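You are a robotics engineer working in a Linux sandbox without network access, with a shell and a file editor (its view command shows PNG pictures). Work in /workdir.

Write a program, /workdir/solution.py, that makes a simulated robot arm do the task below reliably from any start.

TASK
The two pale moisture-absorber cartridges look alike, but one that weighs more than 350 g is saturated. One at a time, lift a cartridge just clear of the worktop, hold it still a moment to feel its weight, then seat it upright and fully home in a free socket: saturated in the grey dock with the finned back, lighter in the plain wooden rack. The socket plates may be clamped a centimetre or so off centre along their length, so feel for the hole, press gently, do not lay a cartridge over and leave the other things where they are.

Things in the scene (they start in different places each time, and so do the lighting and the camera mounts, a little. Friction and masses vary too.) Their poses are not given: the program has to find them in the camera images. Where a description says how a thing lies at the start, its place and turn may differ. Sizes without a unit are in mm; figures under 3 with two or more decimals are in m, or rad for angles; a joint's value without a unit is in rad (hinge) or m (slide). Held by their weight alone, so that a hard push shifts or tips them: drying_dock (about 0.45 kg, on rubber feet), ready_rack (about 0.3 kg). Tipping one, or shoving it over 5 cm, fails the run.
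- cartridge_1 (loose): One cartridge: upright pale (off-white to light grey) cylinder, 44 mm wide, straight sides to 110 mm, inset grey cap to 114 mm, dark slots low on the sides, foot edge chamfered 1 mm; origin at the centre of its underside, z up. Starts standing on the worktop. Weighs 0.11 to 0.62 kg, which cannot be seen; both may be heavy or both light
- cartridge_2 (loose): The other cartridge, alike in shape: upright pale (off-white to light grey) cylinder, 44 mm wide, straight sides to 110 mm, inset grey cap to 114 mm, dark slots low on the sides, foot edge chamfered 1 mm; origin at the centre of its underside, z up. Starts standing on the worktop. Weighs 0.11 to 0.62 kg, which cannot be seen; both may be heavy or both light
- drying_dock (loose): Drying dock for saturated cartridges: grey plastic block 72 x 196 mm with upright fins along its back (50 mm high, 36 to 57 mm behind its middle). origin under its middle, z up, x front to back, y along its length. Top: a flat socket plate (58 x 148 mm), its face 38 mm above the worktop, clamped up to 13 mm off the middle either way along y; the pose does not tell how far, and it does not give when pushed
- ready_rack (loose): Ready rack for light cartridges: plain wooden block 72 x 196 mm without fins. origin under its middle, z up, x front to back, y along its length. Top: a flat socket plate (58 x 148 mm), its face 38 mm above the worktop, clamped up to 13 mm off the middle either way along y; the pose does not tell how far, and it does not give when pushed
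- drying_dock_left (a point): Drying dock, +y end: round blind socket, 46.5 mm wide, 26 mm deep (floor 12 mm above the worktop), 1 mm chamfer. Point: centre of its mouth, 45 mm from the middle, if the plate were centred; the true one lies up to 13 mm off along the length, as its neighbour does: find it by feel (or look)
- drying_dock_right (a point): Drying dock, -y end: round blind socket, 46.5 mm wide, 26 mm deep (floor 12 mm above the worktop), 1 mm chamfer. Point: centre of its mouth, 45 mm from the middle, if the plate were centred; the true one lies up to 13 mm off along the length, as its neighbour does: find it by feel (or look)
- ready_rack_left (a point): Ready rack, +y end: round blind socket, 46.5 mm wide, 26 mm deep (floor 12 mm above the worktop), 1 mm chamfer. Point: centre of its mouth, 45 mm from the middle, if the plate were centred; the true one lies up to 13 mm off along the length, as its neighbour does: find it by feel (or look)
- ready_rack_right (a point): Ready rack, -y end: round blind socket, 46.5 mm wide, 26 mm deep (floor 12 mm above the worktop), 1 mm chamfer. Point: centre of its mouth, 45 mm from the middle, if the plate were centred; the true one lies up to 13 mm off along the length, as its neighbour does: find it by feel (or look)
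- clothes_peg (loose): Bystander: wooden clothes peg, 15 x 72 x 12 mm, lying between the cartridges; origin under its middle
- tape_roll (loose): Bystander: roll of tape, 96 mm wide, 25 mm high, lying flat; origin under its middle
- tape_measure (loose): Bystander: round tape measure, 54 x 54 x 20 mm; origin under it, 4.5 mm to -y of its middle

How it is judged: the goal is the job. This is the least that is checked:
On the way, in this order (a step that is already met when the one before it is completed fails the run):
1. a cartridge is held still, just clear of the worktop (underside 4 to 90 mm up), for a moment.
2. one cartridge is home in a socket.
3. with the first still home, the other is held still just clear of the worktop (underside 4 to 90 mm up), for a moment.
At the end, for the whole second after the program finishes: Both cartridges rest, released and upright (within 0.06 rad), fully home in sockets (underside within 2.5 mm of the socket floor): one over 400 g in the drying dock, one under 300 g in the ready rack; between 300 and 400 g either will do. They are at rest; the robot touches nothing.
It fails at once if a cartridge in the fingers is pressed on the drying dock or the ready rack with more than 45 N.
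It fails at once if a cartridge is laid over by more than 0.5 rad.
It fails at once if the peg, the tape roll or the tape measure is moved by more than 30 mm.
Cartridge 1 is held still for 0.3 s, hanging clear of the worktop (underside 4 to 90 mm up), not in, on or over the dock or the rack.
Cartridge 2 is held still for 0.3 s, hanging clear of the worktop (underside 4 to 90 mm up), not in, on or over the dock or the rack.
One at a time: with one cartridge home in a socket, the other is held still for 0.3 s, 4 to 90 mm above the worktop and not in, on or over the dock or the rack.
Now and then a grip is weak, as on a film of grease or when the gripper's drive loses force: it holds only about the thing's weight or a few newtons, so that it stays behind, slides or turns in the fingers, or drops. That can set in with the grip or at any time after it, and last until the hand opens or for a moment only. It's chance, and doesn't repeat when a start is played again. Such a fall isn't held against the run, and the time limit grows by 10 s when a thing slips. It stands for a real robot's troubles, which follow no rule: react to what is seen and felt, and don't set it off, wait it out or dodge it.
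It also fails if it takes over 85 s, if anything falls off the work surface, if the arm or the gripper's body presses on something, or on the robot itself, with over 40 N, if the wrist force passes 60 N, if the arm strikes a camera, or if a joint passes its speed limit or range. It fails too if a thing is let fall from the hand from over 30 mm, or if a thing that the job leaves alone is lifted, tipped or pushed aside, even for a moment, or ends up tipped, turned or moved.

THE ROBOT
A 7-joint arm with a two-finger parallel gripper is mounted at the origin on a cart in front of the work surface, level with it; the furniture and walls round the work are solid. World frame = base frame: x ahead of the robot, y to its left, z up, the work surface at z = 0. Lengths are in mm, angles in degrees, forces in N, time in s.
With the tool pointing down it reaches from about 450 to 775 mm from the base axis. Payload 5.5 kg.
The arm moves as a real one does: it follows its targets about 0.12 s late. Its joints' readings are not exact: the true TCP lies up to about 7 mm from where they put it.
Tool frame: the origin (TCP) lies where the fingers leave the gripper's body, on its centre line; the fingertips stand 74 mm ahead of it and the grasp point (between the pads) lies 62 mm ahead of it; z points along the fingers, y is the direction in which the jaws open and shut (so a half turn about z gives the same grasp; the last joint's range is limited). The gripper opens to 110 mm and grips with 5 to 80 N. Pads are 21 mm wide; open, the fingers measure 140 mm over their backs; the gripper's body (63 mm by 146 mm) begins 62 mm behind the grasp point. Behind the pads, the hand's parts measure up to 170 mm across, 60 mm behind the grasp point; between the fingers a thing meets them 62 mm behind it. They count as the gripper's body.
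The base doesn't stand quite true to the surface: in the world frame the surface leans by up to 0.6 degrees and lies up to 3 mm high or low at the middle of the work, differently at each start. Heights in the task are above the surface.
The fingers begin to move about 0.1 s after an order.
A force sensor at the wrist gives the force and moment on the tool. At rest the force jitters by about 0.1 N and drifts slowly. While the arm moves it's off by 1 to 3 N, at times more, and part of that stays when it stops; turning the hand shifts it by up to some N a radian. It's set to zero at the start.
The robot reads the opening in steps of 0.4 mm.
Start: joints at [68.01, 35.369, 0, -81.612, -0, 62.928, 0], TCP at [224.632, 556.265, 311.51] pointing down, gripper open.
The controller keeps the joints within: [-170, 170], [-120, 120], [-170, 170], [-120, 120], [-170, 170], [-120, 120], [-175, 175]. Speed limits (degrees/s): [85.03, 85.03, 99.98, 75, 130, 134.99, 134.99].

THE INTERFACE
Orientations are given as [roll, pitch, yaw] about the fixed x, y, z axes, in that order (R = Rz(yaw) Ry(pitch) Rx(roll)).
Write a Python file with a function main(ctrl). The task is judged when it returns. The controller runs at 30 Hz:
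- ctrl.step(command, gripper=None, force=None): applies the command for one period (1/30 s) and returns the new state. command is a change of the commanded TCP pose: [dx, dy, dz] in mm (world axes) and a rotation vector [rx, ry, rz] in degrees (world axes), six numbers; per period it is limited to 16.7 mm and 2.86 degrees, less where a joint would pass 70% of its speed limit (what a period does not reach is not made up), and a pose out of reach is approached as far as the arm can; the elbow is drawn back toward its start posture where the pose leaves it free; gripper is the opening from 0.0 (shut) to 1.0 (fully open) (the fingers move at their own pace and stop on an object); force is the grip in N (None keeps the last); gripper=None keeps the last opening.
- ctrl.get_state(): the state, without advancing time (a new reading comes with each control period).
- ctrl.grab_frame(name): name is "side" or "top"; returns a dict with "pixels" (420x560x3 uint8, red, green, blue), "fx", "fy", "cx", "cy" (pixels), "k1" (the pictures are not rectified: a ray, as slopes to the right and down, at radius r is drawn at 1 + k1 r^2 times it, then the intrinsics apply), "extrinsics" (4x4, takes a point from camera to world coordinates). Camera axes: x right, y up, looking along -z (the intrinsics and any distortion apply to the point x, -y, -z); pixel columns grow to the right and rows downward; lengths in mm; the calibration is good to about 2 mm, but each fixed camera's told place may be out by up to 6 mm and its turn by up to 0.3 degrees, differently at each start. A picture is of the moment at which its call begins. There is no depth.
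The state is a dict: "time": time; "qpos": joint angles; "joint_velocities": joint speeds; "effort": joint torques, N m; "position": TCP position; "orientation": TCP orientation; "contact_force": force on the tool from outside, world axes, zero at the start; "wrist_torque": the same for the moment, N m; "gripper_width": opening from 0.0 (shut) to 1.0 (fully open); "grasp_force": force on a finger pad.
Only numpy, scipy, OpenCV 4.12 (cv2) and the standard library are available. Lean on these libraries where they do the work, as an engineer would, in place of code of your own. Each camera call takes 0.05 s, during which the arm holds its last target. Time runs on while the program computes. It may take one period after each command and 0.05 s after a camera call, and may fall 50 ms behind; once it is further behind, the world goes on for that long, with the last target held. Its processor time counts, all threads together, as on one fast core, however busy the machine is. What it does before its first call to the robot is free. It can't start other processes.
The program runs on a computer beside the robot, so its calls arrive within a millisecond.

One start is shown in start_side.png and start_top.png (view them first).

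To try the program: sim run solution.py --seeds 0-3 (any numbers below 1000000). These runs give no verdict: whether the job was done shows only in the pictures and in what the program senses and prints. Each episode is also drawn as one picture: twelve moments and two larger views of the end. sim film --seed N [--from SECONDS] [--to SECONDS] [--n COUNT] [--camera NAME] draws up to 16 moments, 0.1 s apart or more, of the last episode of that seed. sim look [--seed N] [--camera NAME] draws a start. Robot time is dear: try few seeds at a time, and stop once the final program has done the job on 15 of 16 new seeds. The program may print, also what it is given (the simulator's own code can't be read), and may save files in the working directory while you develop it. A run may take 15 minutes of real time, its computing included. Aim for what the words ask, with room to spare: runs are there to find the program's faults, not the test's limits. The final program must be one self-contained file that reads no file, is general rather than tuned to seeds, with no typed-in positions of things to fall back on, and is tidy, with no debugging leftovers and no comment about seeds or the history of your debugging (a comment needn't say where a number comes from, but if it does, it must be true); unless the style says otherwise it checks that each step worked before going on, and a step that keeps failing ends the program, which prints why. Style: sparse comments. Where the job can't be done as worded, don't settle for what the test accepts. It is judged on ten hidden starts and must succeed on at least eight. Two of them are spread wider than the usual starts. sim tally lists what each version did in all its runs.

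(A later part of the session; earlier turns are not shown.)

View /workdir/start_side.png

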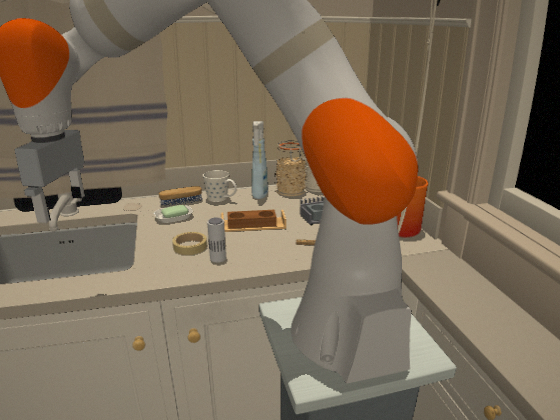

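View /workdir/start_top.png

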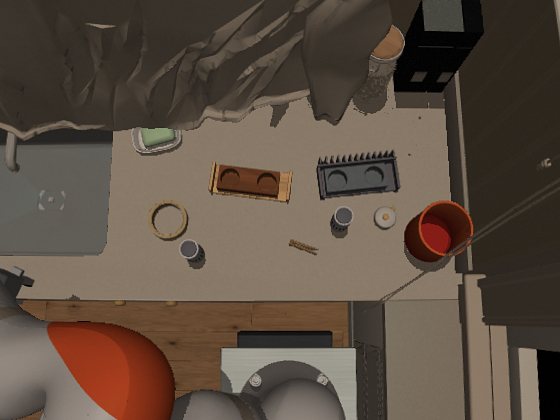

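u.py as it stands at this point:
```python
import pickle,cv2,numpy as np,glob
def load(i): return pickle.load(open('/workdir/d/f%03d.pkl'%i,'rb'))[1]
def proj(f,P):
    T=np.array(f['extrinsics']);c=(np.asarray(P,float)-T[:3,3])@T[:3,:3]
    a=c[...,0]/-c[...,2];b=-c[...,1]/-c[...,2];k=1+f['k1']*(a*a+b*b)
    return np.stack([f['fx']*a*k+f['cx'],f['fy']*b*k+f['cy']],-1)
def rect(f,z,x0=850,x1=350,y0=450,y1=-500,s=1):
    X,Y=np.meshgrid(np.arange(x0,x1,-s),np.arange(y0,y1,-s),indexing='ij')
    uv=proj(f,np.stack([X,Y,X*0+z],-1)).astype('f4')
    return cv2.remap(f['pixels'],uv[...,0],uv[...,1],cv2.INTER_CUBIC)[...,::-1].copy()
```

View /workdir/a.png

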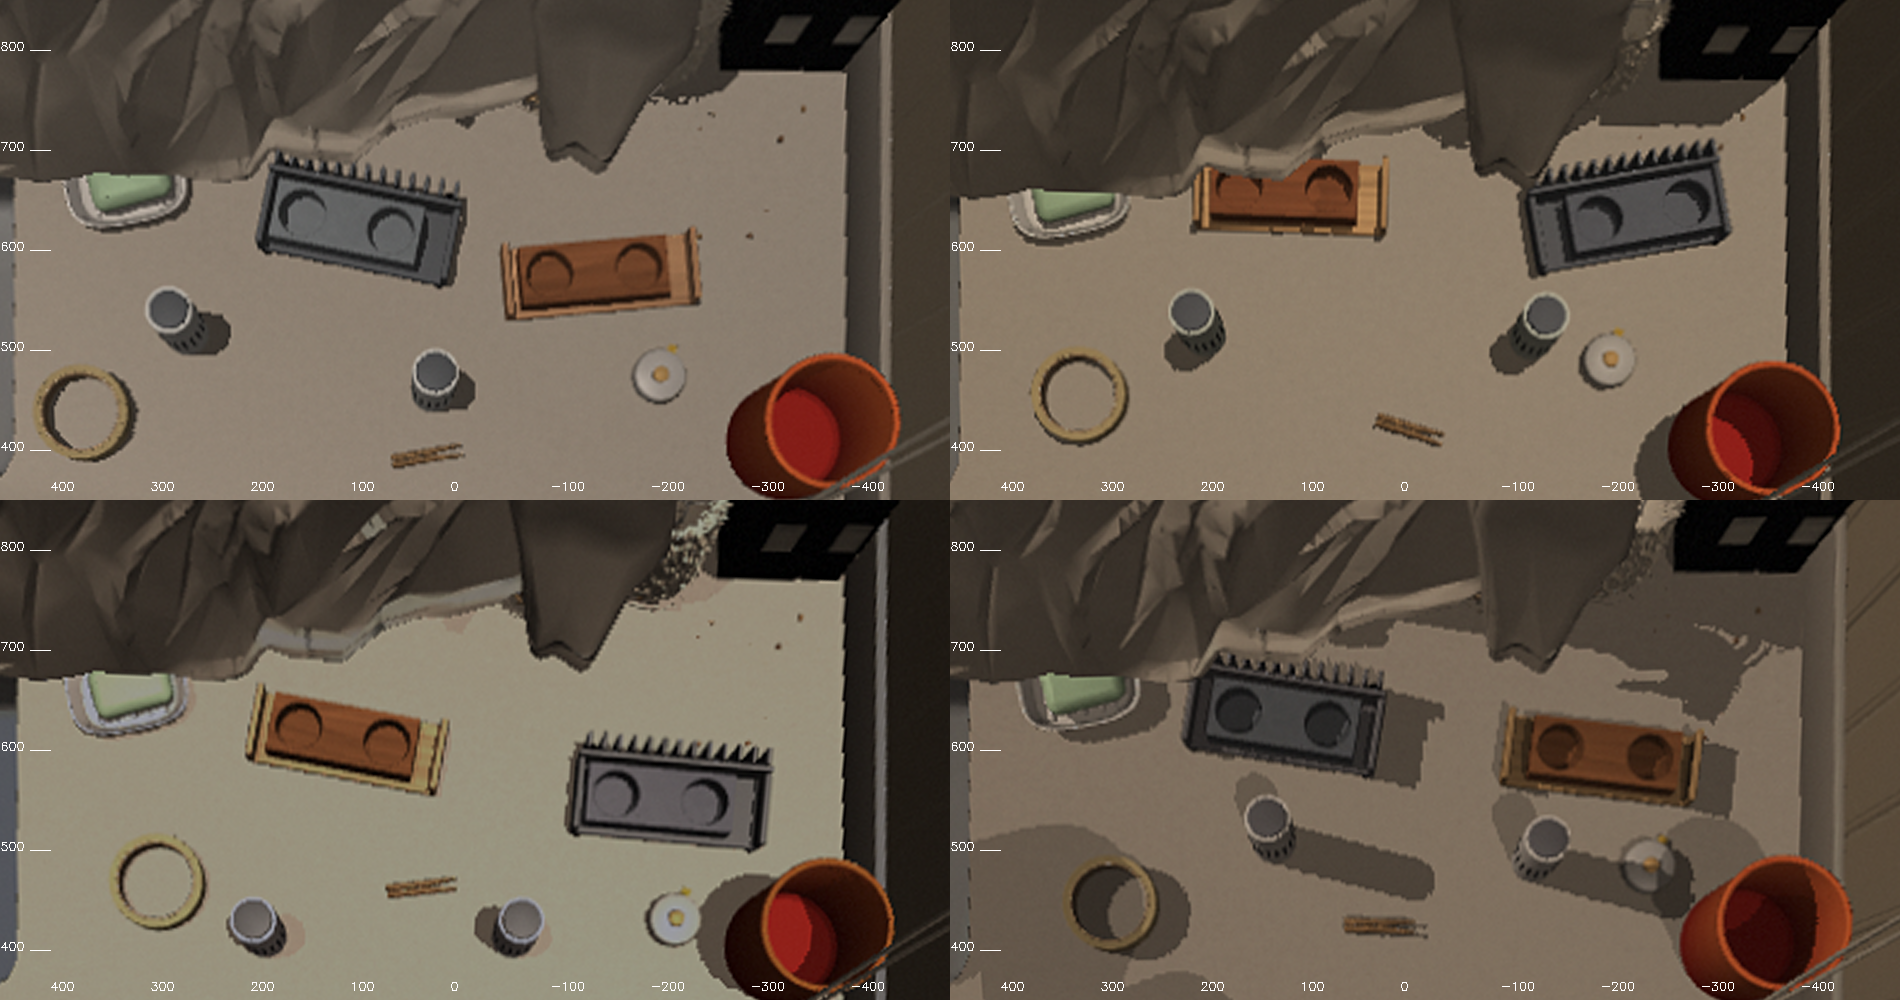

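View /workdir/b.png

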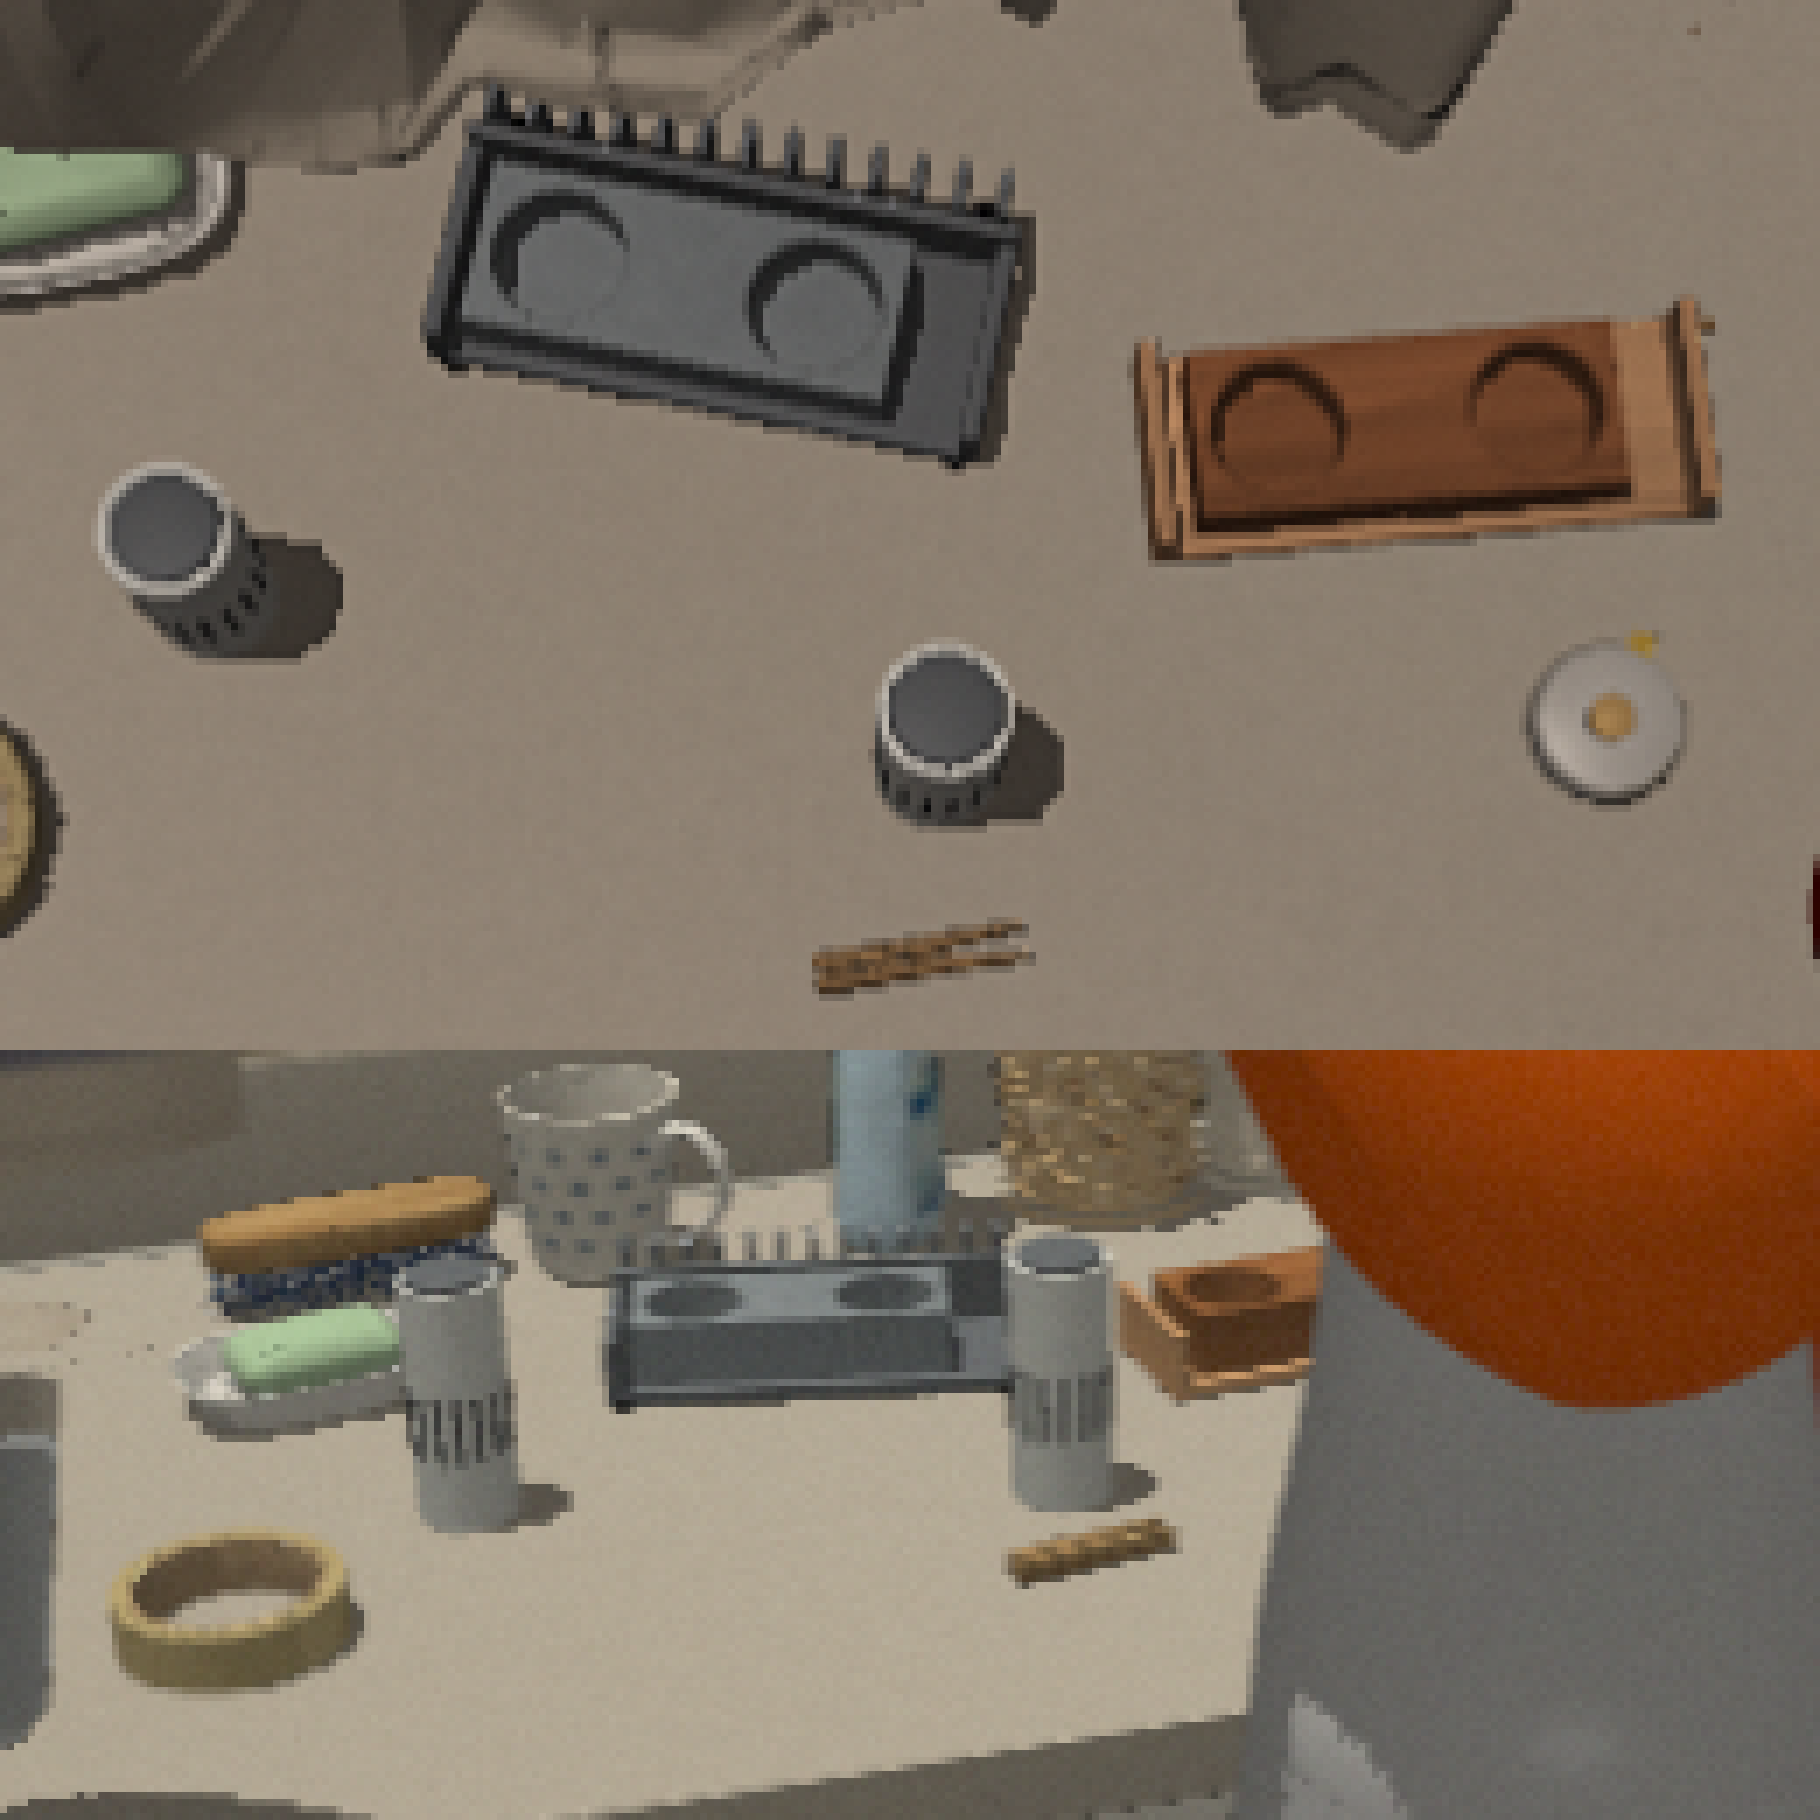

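```bash
cd /workdir; cat > vis.py <<'E'
import cv2
import numpy as np
from scipy import ndimage, optimize

RIM_Z, CAP_Z, RADIUS = 110.0, 114.0, 22.0
PLATE_Z, FLOOR_Z, SOCKET_PITCH = 38.0, 12.0, 90.0
VIEW_X, VIEW_Y = (300.0, 820.0), (-450.0, 500.0)


def unit(angle):
    return np.stack([np.cos(angle), np.sin(angle)], -1)


class Plan:
    """A camera picture redrawn on the level plane at height z, one pixel to the millimetre."""

    def __init__(self, frame, z):
        pose = np.asarray(frame["extrinsics"], float)
        self.eye, self.z = pose[:3, 3], z
        self.origin = np.array([VIEW_X[0], VIEW_Y[0]])
        x, y = np.meshgrid(np.arange(*VIEW_X), np.arange(*VIEW_Y), indexing="ij")
        local = (np.dstack([x, y, np.full_like(x, z)]) - self.eye) @ pose[:3, :3]
        right, down = -local[..., 0] / local[..., 2], local[..., 1] / local[..., 2]
        bend = 1 + frame["k1"] * (right**2 + down**2)
        u = (frame["fx"] * right * bend + frame["cx"]).astype(np.float32)
        v = (frame["fy"] * down * bend + frame["cy"]).astype(np.float32)
        self.rgb = cv2.remap(frame["pixels"].astype(np.float32), u, v, cv2.INTER_CUBIC).clip(0, 255)
        self.grey = cv2.GaussianBlur(self.rgb.mean(2), (0, 0), 0.8)
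        self.log = np.log(self.grey + 10)

    def at(self, image, points):
        index = np.moveaxis(np.asarray(points) - self.origin, -1, 0)
        return ndimage.map_coordinates(image, index, order=1, mode="nearest")

    def colour(self, points):
        return np.array([np.median(self.at(self.rgb[..., k], points)) for k in range(3)])

    def peaks(self, score, spacing, count):
        rows, cols = np.nonzero(score == cv2.dilate(score, np.ones((spacing, spacing), np.uint8)))
        best = np.argsort(-score[rows, cols])[:count]
        return np.column_stack([rows, cols])[best] + self.origin


def refine(score, start, steps):
    simplex = np.vstack([start, start + np.diag(steps)])
    fit = optimize.minimize(lambda p: -score(p), start, method="Nelder-Mead",
                            options=dict(initial_simplex=simplex, xatol=0.03, fatol=1e-4))
    return fit.x, -fit.fun


def find_cartridges(frame, base_z=0.0):
    """Pale rims round dark, even, grey caps: (xy, contrast), the clearest first."""
    plan = Plan(frame, base_z + RIM_Z)
    r = np.hypot(*np.mgrid[-24:25, -24:25])
    rim, cap = (abs(r - 20.3) < 1.5).astype(np.float32), (r < 16).astype(np.float32)
    response = cv2.filter2D(plan.log, -1, rim / rim.sum() - cap / cap.sum())
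    ring = unit(np.linspace(0, 2 * np.pi, 48, endpoint=False))
    found = []
    for start in plan.peaks(response, 21, 25):
        lean = (start - plan.eye[:2]) * (CAP_Z - RIM_Z) / (plan.eye[2] - plan.z)

        def contrast(xy):
            return plan.at(plan.log, xy + 20.3 * ring) - plan.at(plan.log, xy + lean + 15.5 * ring)

        if np.percentile(contrast(start), 25) < 0.08:
            continue
        xy, _ = refine(lambda p: plan.at(plan.grey, p + 20.3 * ring).mean(), start, [1, 1])
        top = xy + lean + np.vstack([k * ring for k in (2, 6, 10, 14)])
        colour = plan.colour(top)
        found.append((xy, np.percentile(contrast(xy), 20), np.ptp(colour) / colour.max(), plan.at(plan.log, top).std(),
          np.percentile(plan.at(plan.log, xy + 20.3 * ring) - plan.at(plan.log, xy + 25 * ring),30)))
    return sorted(found, key=lambda f: -f[1])


def plate_outline():
    """Points, normals (dark to bright) and weights of the edges that show on a socket plate."""
    angle = np.linspace(0, 2 * np.pi, 40, endpoint=False)
    ring = unit(angle)
    points = [23.75 * ring + [0, side * SOCKET_PITCH / 2] for side in (-1, 1)]
    weight = [np.where(ring[:, 0] > -0.1, 1.0, 0.3)] * 2
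    along = np.linspace(-70, 70, 30)
    points.append(np.column_stack([np.full(30, -29.0), along]))
    return np.vstack(points), np.vstack([ring, ring, np.tile([1.0, 0.0], (30, 1))]), np.concatenate(weight + [np.ones(30)])


def turn(angle):
    return np.array([[np.cos(angle), -np.sin(angle)], [np.sin(angle), np.cos(angle)]])


def find_plates(frame):
    plan = Plan(frame, PLATE_Z)
    points, normals, weight = plate_outline()
    weight = weight / weight.sum()
    slope = np.gradient(cv2.GaussianBlur(plan.log, (0, 0), 1.0))
    size = np.hypot(*slope) + 0.03
    field = [(s / size).astype(np.float32) for s in slope]
    coarse = [cv2.resize(f, None, fx=0.5, fy=0.5, interpolation=cv2.INTER_AREA) for f in field]
    yaws = np.radians(np.arange(-45, 46, 3))
    votes = []
    for yaw in yaws:
        cells = np.rint(points @ turn(yaw).T / 2).astype(int) + 42
        vote = 0
        for image, share in zip(coarse, (normals @ turn(yaw).T).T):
            kernel = np.zeros((85, 85), np.float32)
            np.add.at(kernel, tuple(cells.T), share * weight)
            vote = vote + cv2.filter2D(image, -1, kernel)
        votes.append(vote)
    best, best_yaw = np.max(votes, 0), yaws[np.argmax(votes, 0)]

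    def match(pose, images):
        rotation = turn(np.radians(pose[2]))
        where, normal = pose[:2] + points @ rotation.T, normals @ rotation.T
        return weight @ sum(plan.at(image, where) * normal[:, k] for k, image in enumerate(images))

    out = []
    for peak in plan.peaks(best, 15, 6):
        cell = (peak - plan.origin).astype(int)
        start = np.append(plan.origin + 2 * cell + 0.5, np.degrees(best_yaw[tuple(cell)]))
        pose, score = refine(lambda p: match(p, field), start, [1, 1, 1])
        gs=np.gradient(plan.grey)
        pose, _ = refine(lambda p: match(p, gs), pose, [.5, .5, .5])
        face = np.mgrid[-20:21:5, -15:16:5].reshape(2, -1).T
        c = plan.colour(pose[:2] + face @ turn(np.radians(pose[2])).T)
        out.append((pose, score, (c[0] - c[2]) / c.max()))
    return sorted(out, key=lambda f: -f[1])
E
cat > tv.py <<'E'
from u import *; from vis import *; import time
np.set_printoptions(precision=1,suppress=True,linewidth=200)
ims=[]
for i in range(24):
    f=load(i)['top'];t=time.process_time()
    c=find_cartridges(f);t1=time.process_time();p=find_plates(f)
    print(i,'t %.2f %.2f'%(t1-t,time.process_time()-t1))
    print('  ',*['%s %.2f %.2f %.2f %.2f|'%x for x in c[:4]])
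    print('  ',*['%s %.2f %.2f|'%x for x in p[:4]])
    pl=Plan(f,38)
    for pose,s,_ in p[:2]:
        g=np.mgrid[50:-50:-.5,100:-100:-.5].transpose(1,2,0)
        w=pose[:2]+g@turn(np.radians(pose[2])).T
        im=np.dstack([pl.at(pl.rgb[...,k],w) for k in (2,1,0)]);im=(im*1.5).clip(0,255).astype('u1')
        for q in plate_outline()[0][::2]: cv2.circle(im,(int(round(200-2*q[1])),int(round(100-2*q[0]))),1,(0,255,0),-1)
        ims.append(im)
cv2.imwrite('a.png',np.vstack([np.hstack(ims[i:i+6]) for i in range(0,48,6)]))
E
python3 tv.py
```

View /workdir/a.png

```text
0 t 0.07 0.39
   [524.9 268.8] 0.56 0.01 0.05 0.20| [466.1  16.4] 0.55 0.01 0.05 0.21| [505.9 187.7] -0.01 0.20 0.01 -0.00|
   [ 580.2 -143.9    5. ] 0.76 0.63| [628.7 103.7 -11.3] 0.76 -0.01| [570.7 -54.7   7.2] 0.39 0.39| [ 584.8 -233.4    0.9] 0.35 0.48|
1 t 0.05 0.36
   [523.6 200. ] 0.51 0.07 0.03 0.15| [ 520.1 -135.7] 0.48 0.07 0.03 0.15| [484.2 209. ] 0.23 0.27 0.12 -0.09| [ 678.4 -183.6] -0.16 0.26 0.05 0.00|
   [ 639.5 -242.8   10.4] 0.74 0.03| [663.3 116.3  -2.2] 0.70 0.66| [664.2 140.5  -2. ] 0.43 0.66| [ 373.8 -357.9   28.2] 0.40 0.83|
2 t 0.04 0.37
   [493.4  45.1] 0.30 0.05 0.08 0.26|
   [ 604.3 -124.6    1.9] 0.76 -0.01| [469.9 209.8  -7.7] 0.72 0.62| [ 671.2 -147.3    2. ] 0.40 0.16| [ 669.9 -114.7    1.9] 0.39 0.17|
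3 t 0.05 0.36
   [ 476.6 -125.6] 0.55 0.07 0.06 0.23| [418.9 142.1] 0.50 0.07 0.08 0.22| [640.6 430.8] 0.02 0.09 0.11 -0.10| [ 520.7 -320.6] -0.00 0.21 0.01 0.00|
   [569.6 -92.6 -10.5] 0.83 0.64| [614.  141.6  -9.5] 0.79 -0.00| [680.  138.   -9.5] 0.46 0.21| [582.1  -3.2  -5.9] 0.43 0.47|
4 t 0.04 0.36
  
   [616.1 107.5 -10.8] 0.82 0.66| [ 552.5 -209.7   -5.1] 0.80 0.04| [ 615.2 -244.    -5.2] 0.39 0.18| [596.4  19.8 -14.5] 0.38 0.46|
5 t 0.04 0.36
   [ 556.1 -146.9] -0.00 0.15 0.00 -0.00|
   [574.  135.7  -2.7] 0.78 -0.04| [ 652.9 -225.1   -3.5] 0.76 0.58| [600.4 143.1  32.7] 0.36 -0.04| [ 646.6 -315.    -4.3] 0.36 0.17|
6 t 0.04 0.35
   [468.4  34.7] 0.03 0.12 0.35 -0.02|
   [603.3 151.8  -9.9] 0.79 -0.02| [ 644.2 -139.2   -7.6] 0.77 0.63| [619.8 239.8 -11.5] 0.44 0.03| [ 370.2 -361.4   25.9] 0.39 0.83|
7 t 0.04 0.37
   [437.4 181.6] 0.51 0.01 0.05 0.14| [445.4  17.9] 0.46 0.01 0.05 0.14|
   [ 606.7 -233.5   -6.3] 0.79 -0.02| [664.4  71.8   7.6] 0.76 0.65| [ 674.1 -226.    -5.9] 0.39 0.19| [ 595.6 -322.6   -8.1] 0.38 -0.01|
8 t 0.04 0.37
  
   [641.4 130.9   6.4] 0.82 0.10| [ 565.3 -177.4   -3. ] 0.77 0.67| [629.3 219.9   8.9] 0.43 0.10| [651.1  41.4   5.9] 0.39 0.10|
9 t 0.05 0.36
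   [422.3 152.9] 0.45 0.09 0.06 0.25| [490.1 -81.8] 0.43 0.09 0.07 0.21|
   [640.2  72.1  -8.1] 0.76 0.03| [ 595.6 -202.5    7.7] 0.72 0.64| [ 583.3 -113.8    8.1] 0.34 0.36| [646.9 161.7  -0.8] 0.34 0.22|
10 t 0.04 0.36
  
   [585.2 191.1   9.5] 0.81 0.65| [ 644.6 -102.5    6.3] 0.81 -0.02| [567.1 279.1  13.5] 0.39 0.47| [705.1 -48.9   6.2] 0.39 0.20|
11 t 0.04 0.36
   [433.2  -9.6] 0.59 0.04 0.03 0.17| [455.4 236.9] 0.53 0.03 0.03 0.19|
   [581.4 106.4 -10.6] 0.78 -0.06| [ 642.1 -135.7   -8.8] 0.73 0.64| [ 639.5 -155.2   -8.8] 0.41 0.64| [609.5 110.4  26.8] 0.38 -0.06|
12 t 0.04 0.37
   [541.4 140.6] 0.47 0.02 0.06 0.14| [490.3 371.7] -0.00 0.17 0.00 0.00|
   [ 569.5 -203.4   -7.5] 0.79 -0.02| [673.1 114.9  -9. ] 0.68 0.62| [658.3  26.   -9.9] 0.38 0.18| [ 557.2 -292.5   -8.2] 0.37 -0.02|
13 t 0.05 0.37
   [502.1 204.4] 0.54 0.03 0.06 0.26| [ 396.8 -156.6] 0.48 0.03 0.08 0.25| [ 414.3 -120.9] 0.01 0.22 0.12 -0.01|
   [654.5 102.9   5.3] 0.77 0.64| [ 527.9 -217.4    8.5] 0.72 0.02| [ 593.  -209.9    8.5] 0.36 0.22| [657.6  13.   -0.7] 0.36 0.49|
14 t 0.05 0.36
   [ 432.6 -169.4] 0.51 0.04 0.06 0.23| [456.8  38.6] 0.51 0.05 0.06 0.30|
   [ 651.6 -158.4   -5.5] 0.72 -0.03| [660.9  85.7 -11.8] 0.68 0.60| [668.2 120.6 -11.3] 0.36 0.59| [659.2 -69.1  -4.3] 0.35 0.19|
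15 t 0.04 0.37
  
   [636.7 124.3 -10.5] 0.79 -0.03| [ 620.6 -222.4   -3.6] 0.75 0.60| [ 619.3 -257.6   -2.4] 0.38 0.60| [662.9 127.   23.3] 0.36 -0.03|
16 t 0.04 0.37
   [ 660.3 -302.4] -0.01 0.05 0.73 -0.01|
   [635.1  31.2   8.2] 0.80 0.63| [ 644.8 -224.1   -3.2] 0.80 0.01| [ 670.4 -234.3  -39. ] 0.39 0.00| [ 711.5 -221.8   -3.1] 0.38 0.19|
17 t 0.05 0.36
   [ 430.4 -206.4] 0.46 0.15 0.04 0.14| [469.4  76.2] 0.42 0.14 0.03 0.16| [ 393.4 -189.4] 0.23 0.30 0.13 -0.08| [428.9  69.3] 0.09 0.29 0.13 -0.16|
   [576.5 130.9  -3.2] 0.77 0.08| [ 531.2 -131.8    2.4] 0.69 0.62| [572.1  41.3  -2.5] 0.35 0.28| [643.9 157.   -3.3] 0.34 0.28|
18 t 0.04 0.36
   [360.8 235.1] 0.47 0.07 0.05 0.24| [475.6 -45.6] 0.45 0.07 0.05 0.20|
   [552.2 126.2   1.7] 0.75 0.64| [ 560.4 -256.2   -9.7] 0.73 0.00| [ 537.1 -342.7  -19.9] 0.38 0.23| [547.2 215.7   4.7] 0.37 0.50|
19 t 0.05 0.37
   [ 531.1 -141.9] 0.50 0.06 0.09 0.18| [520.4 121.4] 0.48 0.08 0.08 0.20|
   [ 643.3 -101.6  -10.1] 0.78 0.00| [523.9 301.5   0.7] 0.70 0.61| [ 706.4 -123.1  -10. ] 0.40 0.23| [ 701.3 -151.6  -10.1] 0.37 0.21|
20 t 0.05 0.36
   [440.6  31.1] 0.70 0.03 0.04 0.22| [ 496.6 -193.9] 0.48 0.08 0.03 0.14|
   [504.7 152.4  11.5] 0.68 0.63| [ 606.8 -288.6    0.9] 0.66 0.02| [ 606.1 -379.4   -1.7] 0.35 0.06| [ 672.6 -268.9    1. ] 0.34 0.21|
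21 t 0.04 0.36
   [486.6 132.2] 0.44 0.05 0.03 0.15| [ 512.7 -185.8] 0.41 0.04 0.04 0.09|
   [508.9 284.   -9.5] 0.78 -0.02| [535.3 -22.4  -8.9] 0.77 0.59| [ 512.4 -108.6  -20.9] 0.45 0.45| [ 383.2 -358.5   27.5] 0.38 0.84|
22 t 0.04 0.36
   [ 486.2 -250.2] 0.32 0.07 0.07 0.05|
   [612.7 130.2   7.6] 0.83 0.65| [ 612.5 -126.4    3.3] 0.81 -0.01| [ 678.1 -122.1    3.2] 0.40 0.25| [600.9 219.3   7.5] 0.38 0.42|
23 t 0.05 0.36
   [515.9 128.6] 0.47 0.12 0.03 0.26| [ 496.6 -137.1] 0.45 0.12 0.04 0.17| [635.2 421.7] -0.00 0.13 0.17 -0.07|
   [632.8 117.3  -9. ] 0.83 0.05| [ 598.1 -205.    -6.9] 0.80 0.66| [643.1 206.9  -4.1] 0.49 0.12| [627.9  27.8   2.8] 0.40 0.15|
```

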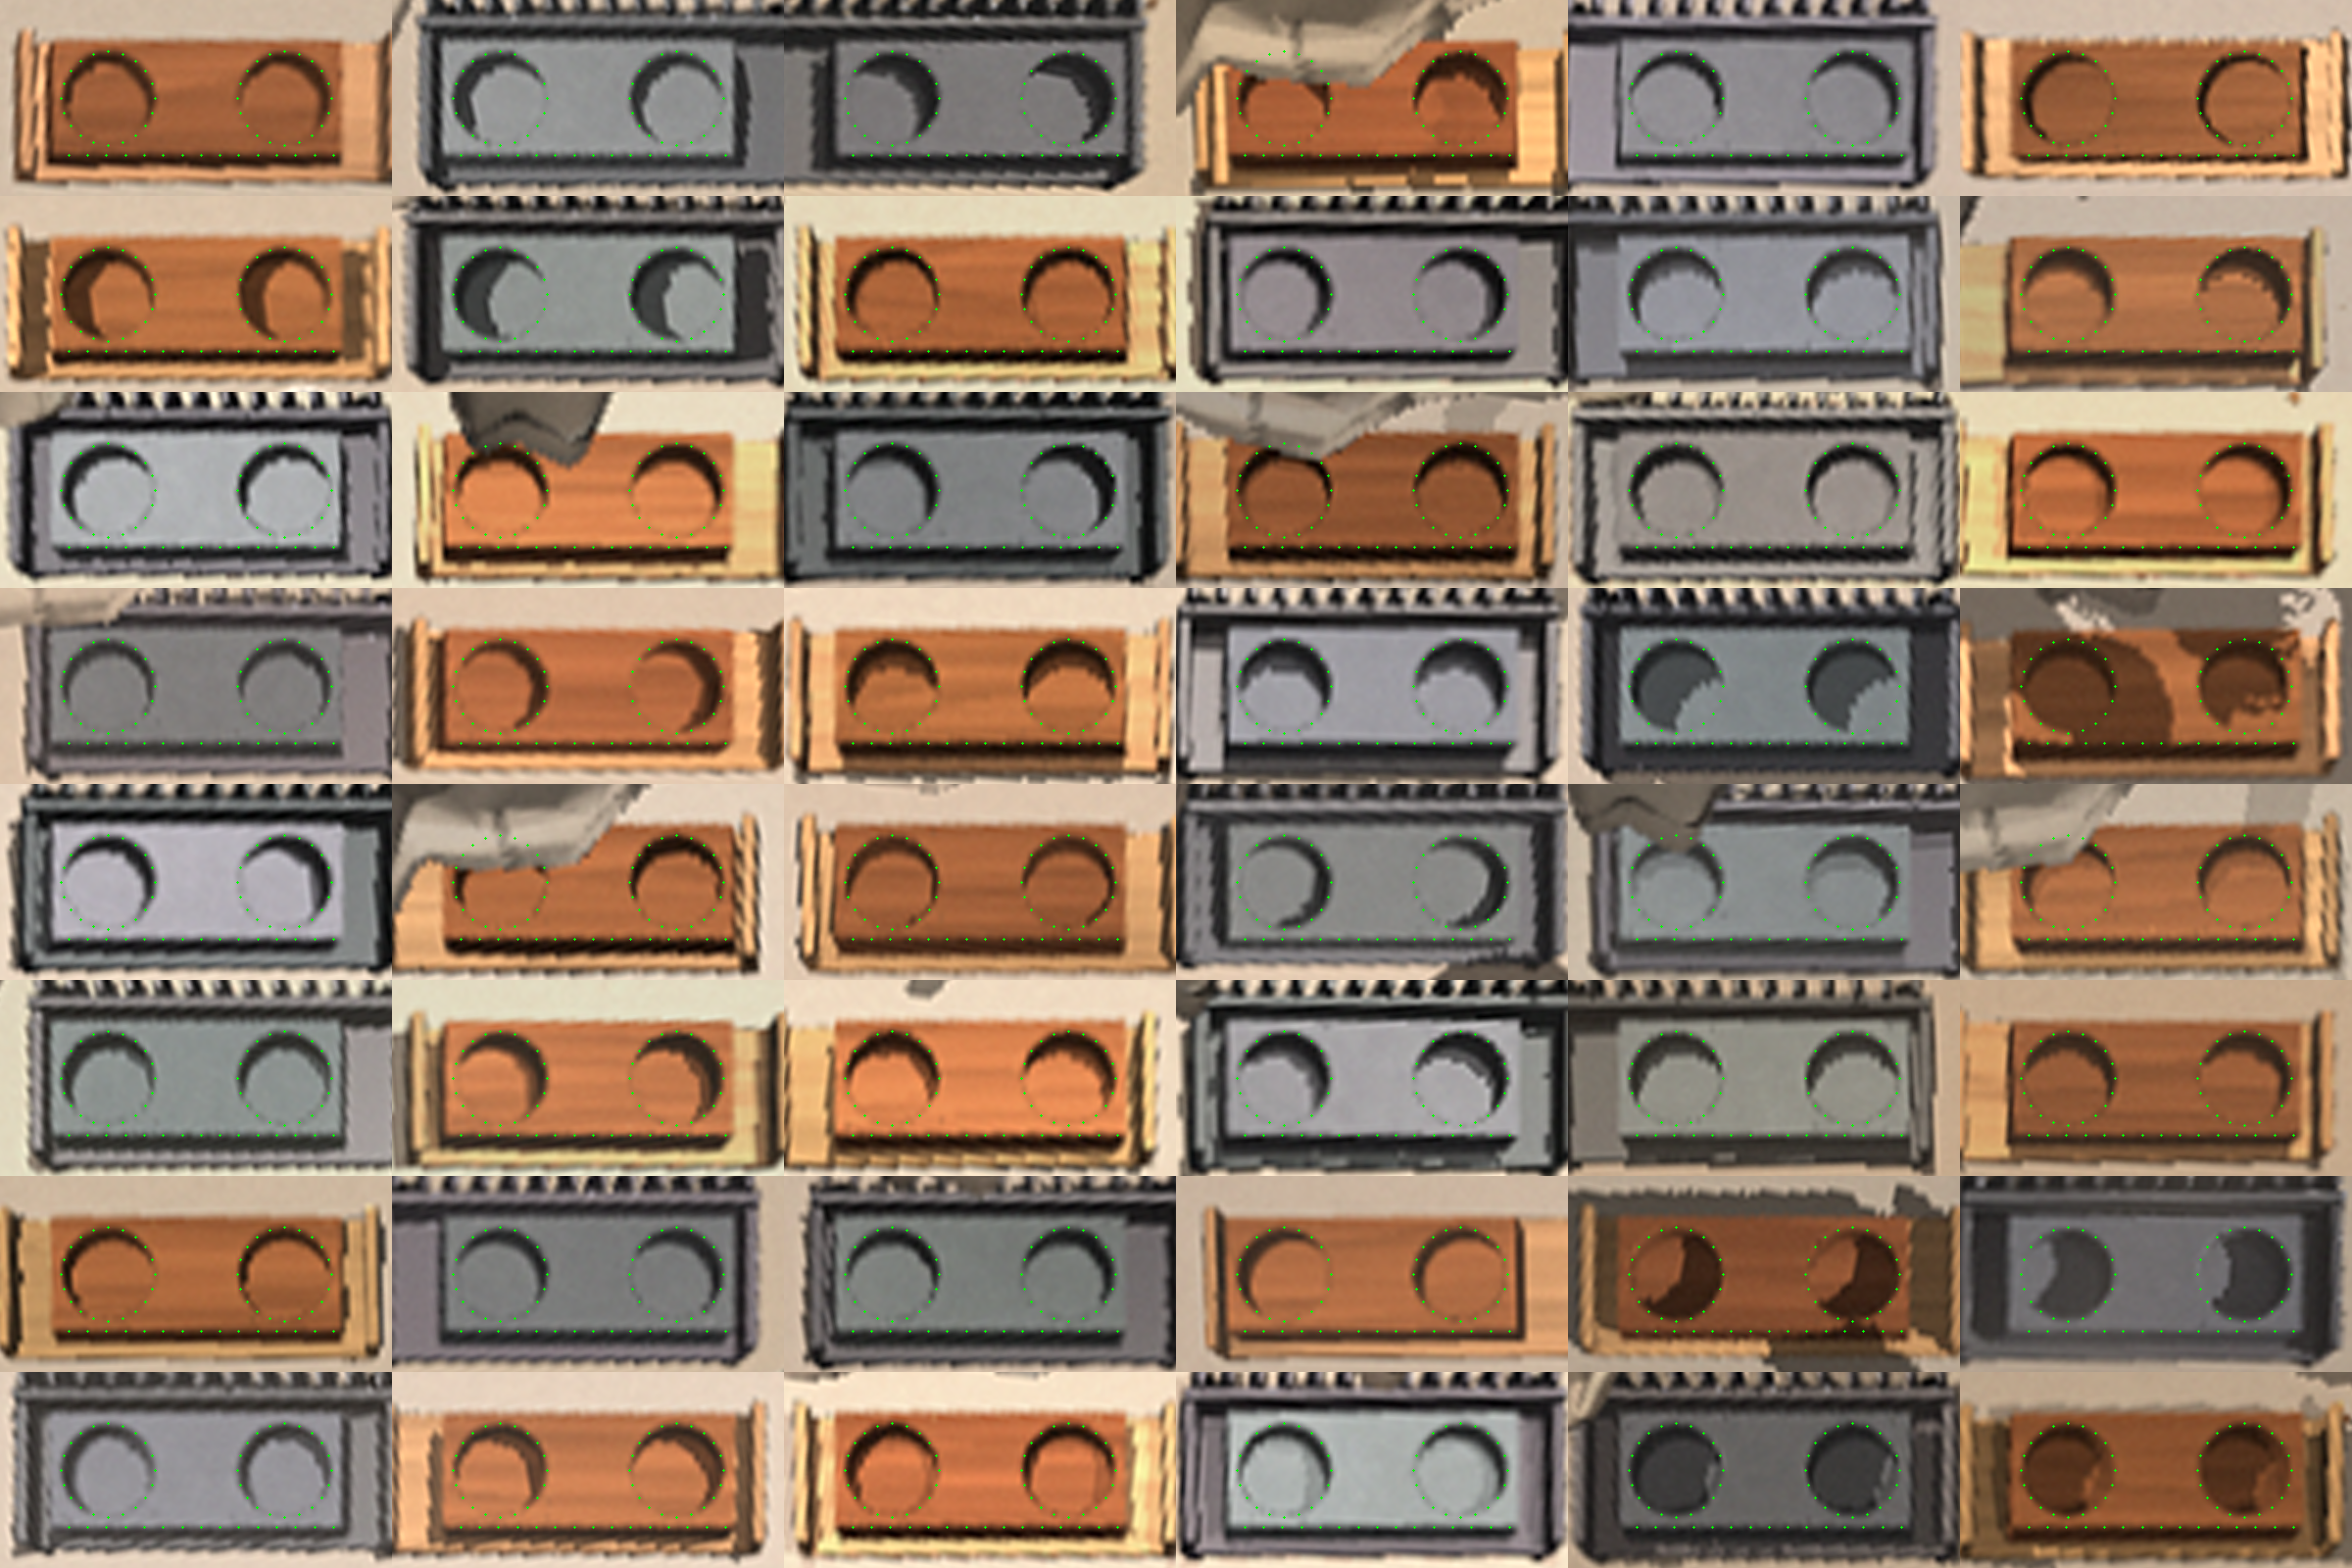

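```bash
cd /workdir; python3 - <<'E'
s=open('vis.py').read()
a=s.index('def find_cartridges');b=s.index('def plate_outline')
s=s[:a]+'''def find_cartridges(frame, base_z=0.0):
    plan = Plan(frame, base_z + RIM_Z)
    slope = np.gradient(plan.log)
    size = np.hypot(*slope) + 0.02
    field = [(s / size).astype(np.float32) for s in slope]
    grid = np.mgrid[-25:26, -25:26]
    r = np.hypot(*grid) + 1e-6
    band = np.exp(-(r - 18.2) ** 2 / 2) - 0.5 * np.exp(-(r - 22.3) ** 2 / 2)
    band /= abs(band).sum()
    response = sum(cv2.filter2D(f, -1, (band * g / r).astype(np.float32)) for f, g in zip(field, grid))
    ring = unit(np.linspace(0, 2 * np.pi, 48, endpoint=False))
    gs = np.gradient(plan.grey)
    found = []
    for start in plan.peaks(response, 31, 5):
        lean = (start - plan.eye[:2]) * (CAP_Z - RIM_Z) / (plan.eye[2] - plan.z)
        def radial(images,p,r): return sum(plan.at(im, p + r * ring) * ring[:, k] for k, im in enumerate(images))
        xy, sc = refine(lambda p: (radial(field,p+lean/2,18.2)-radial(field,p,22.3)).mean()/2, start, [1, 1])
        xy2, _ = refine(lambda p: plan.at(plan.grey, p + 20.3 * ring).mean(), xy, [.5, .5])
        top = xy + lean + np.vstack([k * ring for k in (2, 6, 10, 14)])
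        colour = plan.colour(top)
        found.append((xy, sc, np.ptp(colour) / colour.max(), plan.at(plan.log, top).std(), xy2-xy))
    return sorted(found, key=lambda f: -f[1])


'''+s[b:]
open('vis.py','w').write(s)
E
cat > tv.py <<'E'
from u import *; from vis import *; import time
np.set_printoptions(precision=1,suppress=True,linewidth=200)
ims=[]
for i in range(24):
    f=load(i)['top'];t=time.process_time()
    c=find_cartridges(f);t1=time.process_time()
    print(i,'%.2f'%(t1-t),*['%s %.2f %.2f %.2f %s|'%x for x in c[:4]])
    pl=Plan(f,110)
    for xy,*_ in c[:2]:
        g=np.mgrid[40:-40:-.4,40:-40:-.4].transpose(1,2,0)
        im=np.dstack([pl.at(pl.rgb[...,k],xy+g) for k in (2,1,0)]);im=(im*1.2).clip(0,255).astype('u1')
        for q in 22*unit(np.arange(0,6.28,.3)): cv2.circle(im,(int(round(100-2.5*q[1])),int(round(100-2.5*q[0]))),1,(0,255,0),-1)
        ims.append(im)
cv2.imwrite('a.png',np.vstack([np.hstack(ims[i:i+8]) for i in range(0,48,8)]))
E
python3 tv.py
```

View /workdir/a.png

```text
0 0.11 [465.8  16.3] 0.85 0.01 0.05 [0.3 0.1]| [524.7 268.5] 0.84 0.01 0.05 [0.2 0.3]| [ 344.1 -386.4] 0.31 0.20 0.07 [-1.  -0.4]| [657.2 123.1] 0.28 0.06 0.39 [ 1.  -0.8]|
1 0.07 [523.3 199.7] 0.84 0.07 0.03 [0.3 0.3]| [ 519.7 -135.5] 0.83 0.07 0.03 [ 0.4 -0.2]| [ 756.1 -258.7] 0.32 0.11 0.08 [-76.8  75.2]| [483.5 208.4] 0.29 0.27 0.12 [0.7 0.6]|
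2 0.07 [435.9 -91.4] 0.86 0.05 0.08 [ 0.5 -0.2]| [493.   44.9] 0.85 0.05 0.07 [0.4 0.2]| [ 628.8 -118.6] 0.31 0.05 0.42 [-0.1 -0. ]| [ 628.  -145.6] 0.30 0.08 0.53 [ 1.6 -0.7]|
3 0.07 [418.7 141.7] 0.87 0.07 0.08 [0.2 0.4]| [ 476.5 -125.6] 0.86 0.07 0.06 [ 0.2 -0.1]| [ 437.2 -244.5] 0.49 0.27 0.11 [0.4 0.6]| [ 494.4 -385.7] 0.29 0.22 0.10 [ 1.2 -0.4]|
4 0.07 [419.5 188.4] 0.81 0.10 0.06 [ 0.6 -0. ]| [419.4 -65.8] 0.78 0.10 0.06 [ 0.4 -0.4]| [ 336.  -384.7] 0.29 0.27 0.13 [0.4 0.4]| [ 490.3 -385.3] 0.27 0.26 0.14 [-1.2  0.2]|
5 0.07 [545.1 -35.1] 0.68 0.03 0.03 [ 0.3 -0.1]| [ 546.8 -210.7] 0.67 0.03 0.04 [ 0.3 -0.2]| [601.3 176.9] 0.32 0.02 0.49 [1.3 0.8]| [ 764.3 -266.2] 0.29 0.28 0.22 [-46.9  37.4]|
6 0.07 [ 424.9 -139.8] 0.77 0.03 0.06 [ 0.5 -0.3]| [499.7  44.4] 0.77 0.05 0.06 [ 0.6 -0.1]| [632.6 175.6] 0.43 0.05 0.70 [0.3 0. ]| [627.8 149.5] 0.37 0.05 0.74 [-0.1  0.1]|
7 0.07 [444.9  18.1] 0.85 0.01 0.05 [ 0.5 -0.2]| [437.2 181.3] 0.83 0.01 0.05 [0.2 0.2]| [ 625.5 -262.7] 0.27 0.02 0.70 [ 0.2 -0.2]| [ 634.4 -177.3] 0.26 0.06 0.59 [ 2.2 -2.3]|
8 0.07 [485.7 176.4] 0.78 0.10 0.07 [0.7 0.2]| [ 453.3 -105.2] 0.77 0.10 0.07 [ 0.4 -0.4]| [ 756.9 -230.9] 0.37 0.30 0.17 [-1.1  0.5]| [437.2 -69.4] 0.30 0.28 0.39 [1.7 1. ]|
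9 0.07 [421.8 152.9] 0.88 0.09 0.06 [0.5 0. ]| [489.7 -81.5] 0.86 0.08 0.06 [ 0.4 -0.2]| [ 758.2 -225.6] 0.37 0.25 0.20 [-0.6 -0.6]| [ 490.6 -384.6] 0.32 0.23 0.09 [0.8 0.1]|
10 0.07 [432.7  46. ] 0.79 0.07 0.03 [ 0.5 -0.2]| [485.9 -75.1] 0.75 0.07 0.04 [ 0.5 -0.3]| [ 670.3 -142.5] 0.43 0.09 0.59 [ 0.3 -0.6]| [663.2 -58.9] 0.36 0.08 0.52 [-1.3  0. ]|
11 0.07 [455.2 236.6] 0.86 0.04 0.03 [0.2 0.3]| [432.8  -9.3] 0.85 0.04 0.03 [ 0.4 -0.2]| [ 426.7 -235.9] 0.43 0.31 0.13 [0.9 0.2]| [ 486.  -384.3] 0.28 0.20 0.07 [-0.2 -0.8]|
12 0.07 [541.1 140.5] 0.82 0.02 0.06 [0.3 0.1]| [ 488.9 -116.3] 0.80 0.02 0.05 [ 0.2 -0. ]| [ 771.9 -214.6] 0.40 0.21 0.25 [ 0.8 -1. ]| [ 488.6 -385.1] 0.28 0.19 0.16 [1.1 1.5]|
13 0.07 [501.8 204.1] 0.87 0.03 0.05 [0.4 0.2]| [ 396.6 -156.2] 0.87 0.03 0.08 [ 0.2 -0.4]| [ 773.  -208.2] 0.33 0.25 0.21 [ 1.6 -1.7]| [ 491.1 -379.6] 0.30 0.21 0.06 [ 0.4 -1. ]|
14 0.07 [456.5  38.5] 0.88 0.05 0.05 [0.3 0.1]| [ 432.4 -168.9] 0.86 0.04 0.06 [ 0.2 -0.4]| [ 774.9 -216.4] 0.35 0.21 0.19 [ 0.2 -0.8]| [ 495.3 -385.8] 0.29 0.20 0.05 [-0.1 -0.7]|
15 0.07 [419.7 168.2] 0.73 0.05 0.06 [0.7 0.1]| [ 528.3 -181.1] 0.58 0.06 0.06 [ 0.4 -0.3]| [ 740.5 -196.8] 0.31 0.23 0.18 [-0.8 -0.2]| [ 489.7 -382.7] 0.30 0.23 0.10 [1.4 0.8]|
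16 0.07 [484.4 -75.5] 0.78 0.03 0.03 [ 0.3 -0.1]| [540.7 194.4] 0.78 0.03 0.04 [0.4 0.2]| [ 668.2 -161.1] 0.35 0.05 0.61 [ 0.4 -0.4]| [ 666.2 -189.2] 0.32 0.03 0.64 [ 0.1 -0.5]|
17 0.07 [ 430.3 -206.1] 0.82 0.15 0.04 [ 0.1 -0.3]| [469.1  76.1] 0.82 0.14 0.03 [0.2 0. ]| [ 393.1 -189.7] 0.31 0.29 0.13 [0.3 0.4]| [ 336.3 -383. ] 0.29 0.31 0.08 [-0.1 -0.3]|
18 0.07 [360.7 234.5] 0.87 0.07 0.05 [0.1 0.6]| [475.2 -45.6] 0.85 0.07 0.05 [ 0.4 -0. ]| [ 577.6 -278.5] 0.34 0.09 0.47 [ 2.  -0.9]| [ 591.8 -195.7] 0.32 0.10 0.44 [ 2.8 -1.5]|
19 0.07 [519.9 121.5] 0.85 0.08 0.08 [ 0.4 -0.1]| [ 530.7 -141.7] 0.85 0.06 0.09 [ 0.5 -0.2]| [ 746.1 -192.7] 0.34 0.24 0.18 [-1.4  0.3]| [ 493.3 -379.6] 0.30 0.21 0.17 [0.3 0. ]|
20 0.07 [440.6  31.5] 0.85 0.03 0.04 [ 0.  -0.4]| [ 496.5 -193.9] 0.81 0.08 0.03 [ 0.1 -0. ]| [774.4 175.5] 0.28 0.22 0.04 [-5.3 -0.9]| [ 631.6 -237.3] 0.26 0.11 0.22 [1.6 0.4]|
21 0.07 [486.4 132.2] 0.83 0.05 0.03 [0.1 0. ]| [ 512.5 -185.7] 0.78 0.04 0.04 [ 0.2 -0.1]| [ 498.2 -384.5] 0.31 0.19 0.14 [-0.8 -0. ]| [ 780.4 -211.6] 0.29 0.22 0.24 [ 2.  -1.8]|
22 0.07 [448.7 158.7] 0.81 0.07 0.07 [0.1 0.4]| [ 485.9 -249.9] 0.76 0.07 0.07 [ 0.4 -0.3]| [ 638.6 -156.9] 0.33 0.11 0.64 [ 1.2 -0.7]| [634.9 -73.9] 0.31 0.11 0.50 [ 0.7 -0.2]|
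23 0.07 [515.5 128.4] 0.85 0.12 0.03 [0.4 0.2]| [ 496.4 -137.3] 0.78 0.12 0.04 [0.2 0.2]| [610.3  72.5] 0.31 0.04 0.13 [0.4 0.2]| [ 491.3 -390.4] 0.29 0.25 0.05 [ 0.8 -0.2]|
```

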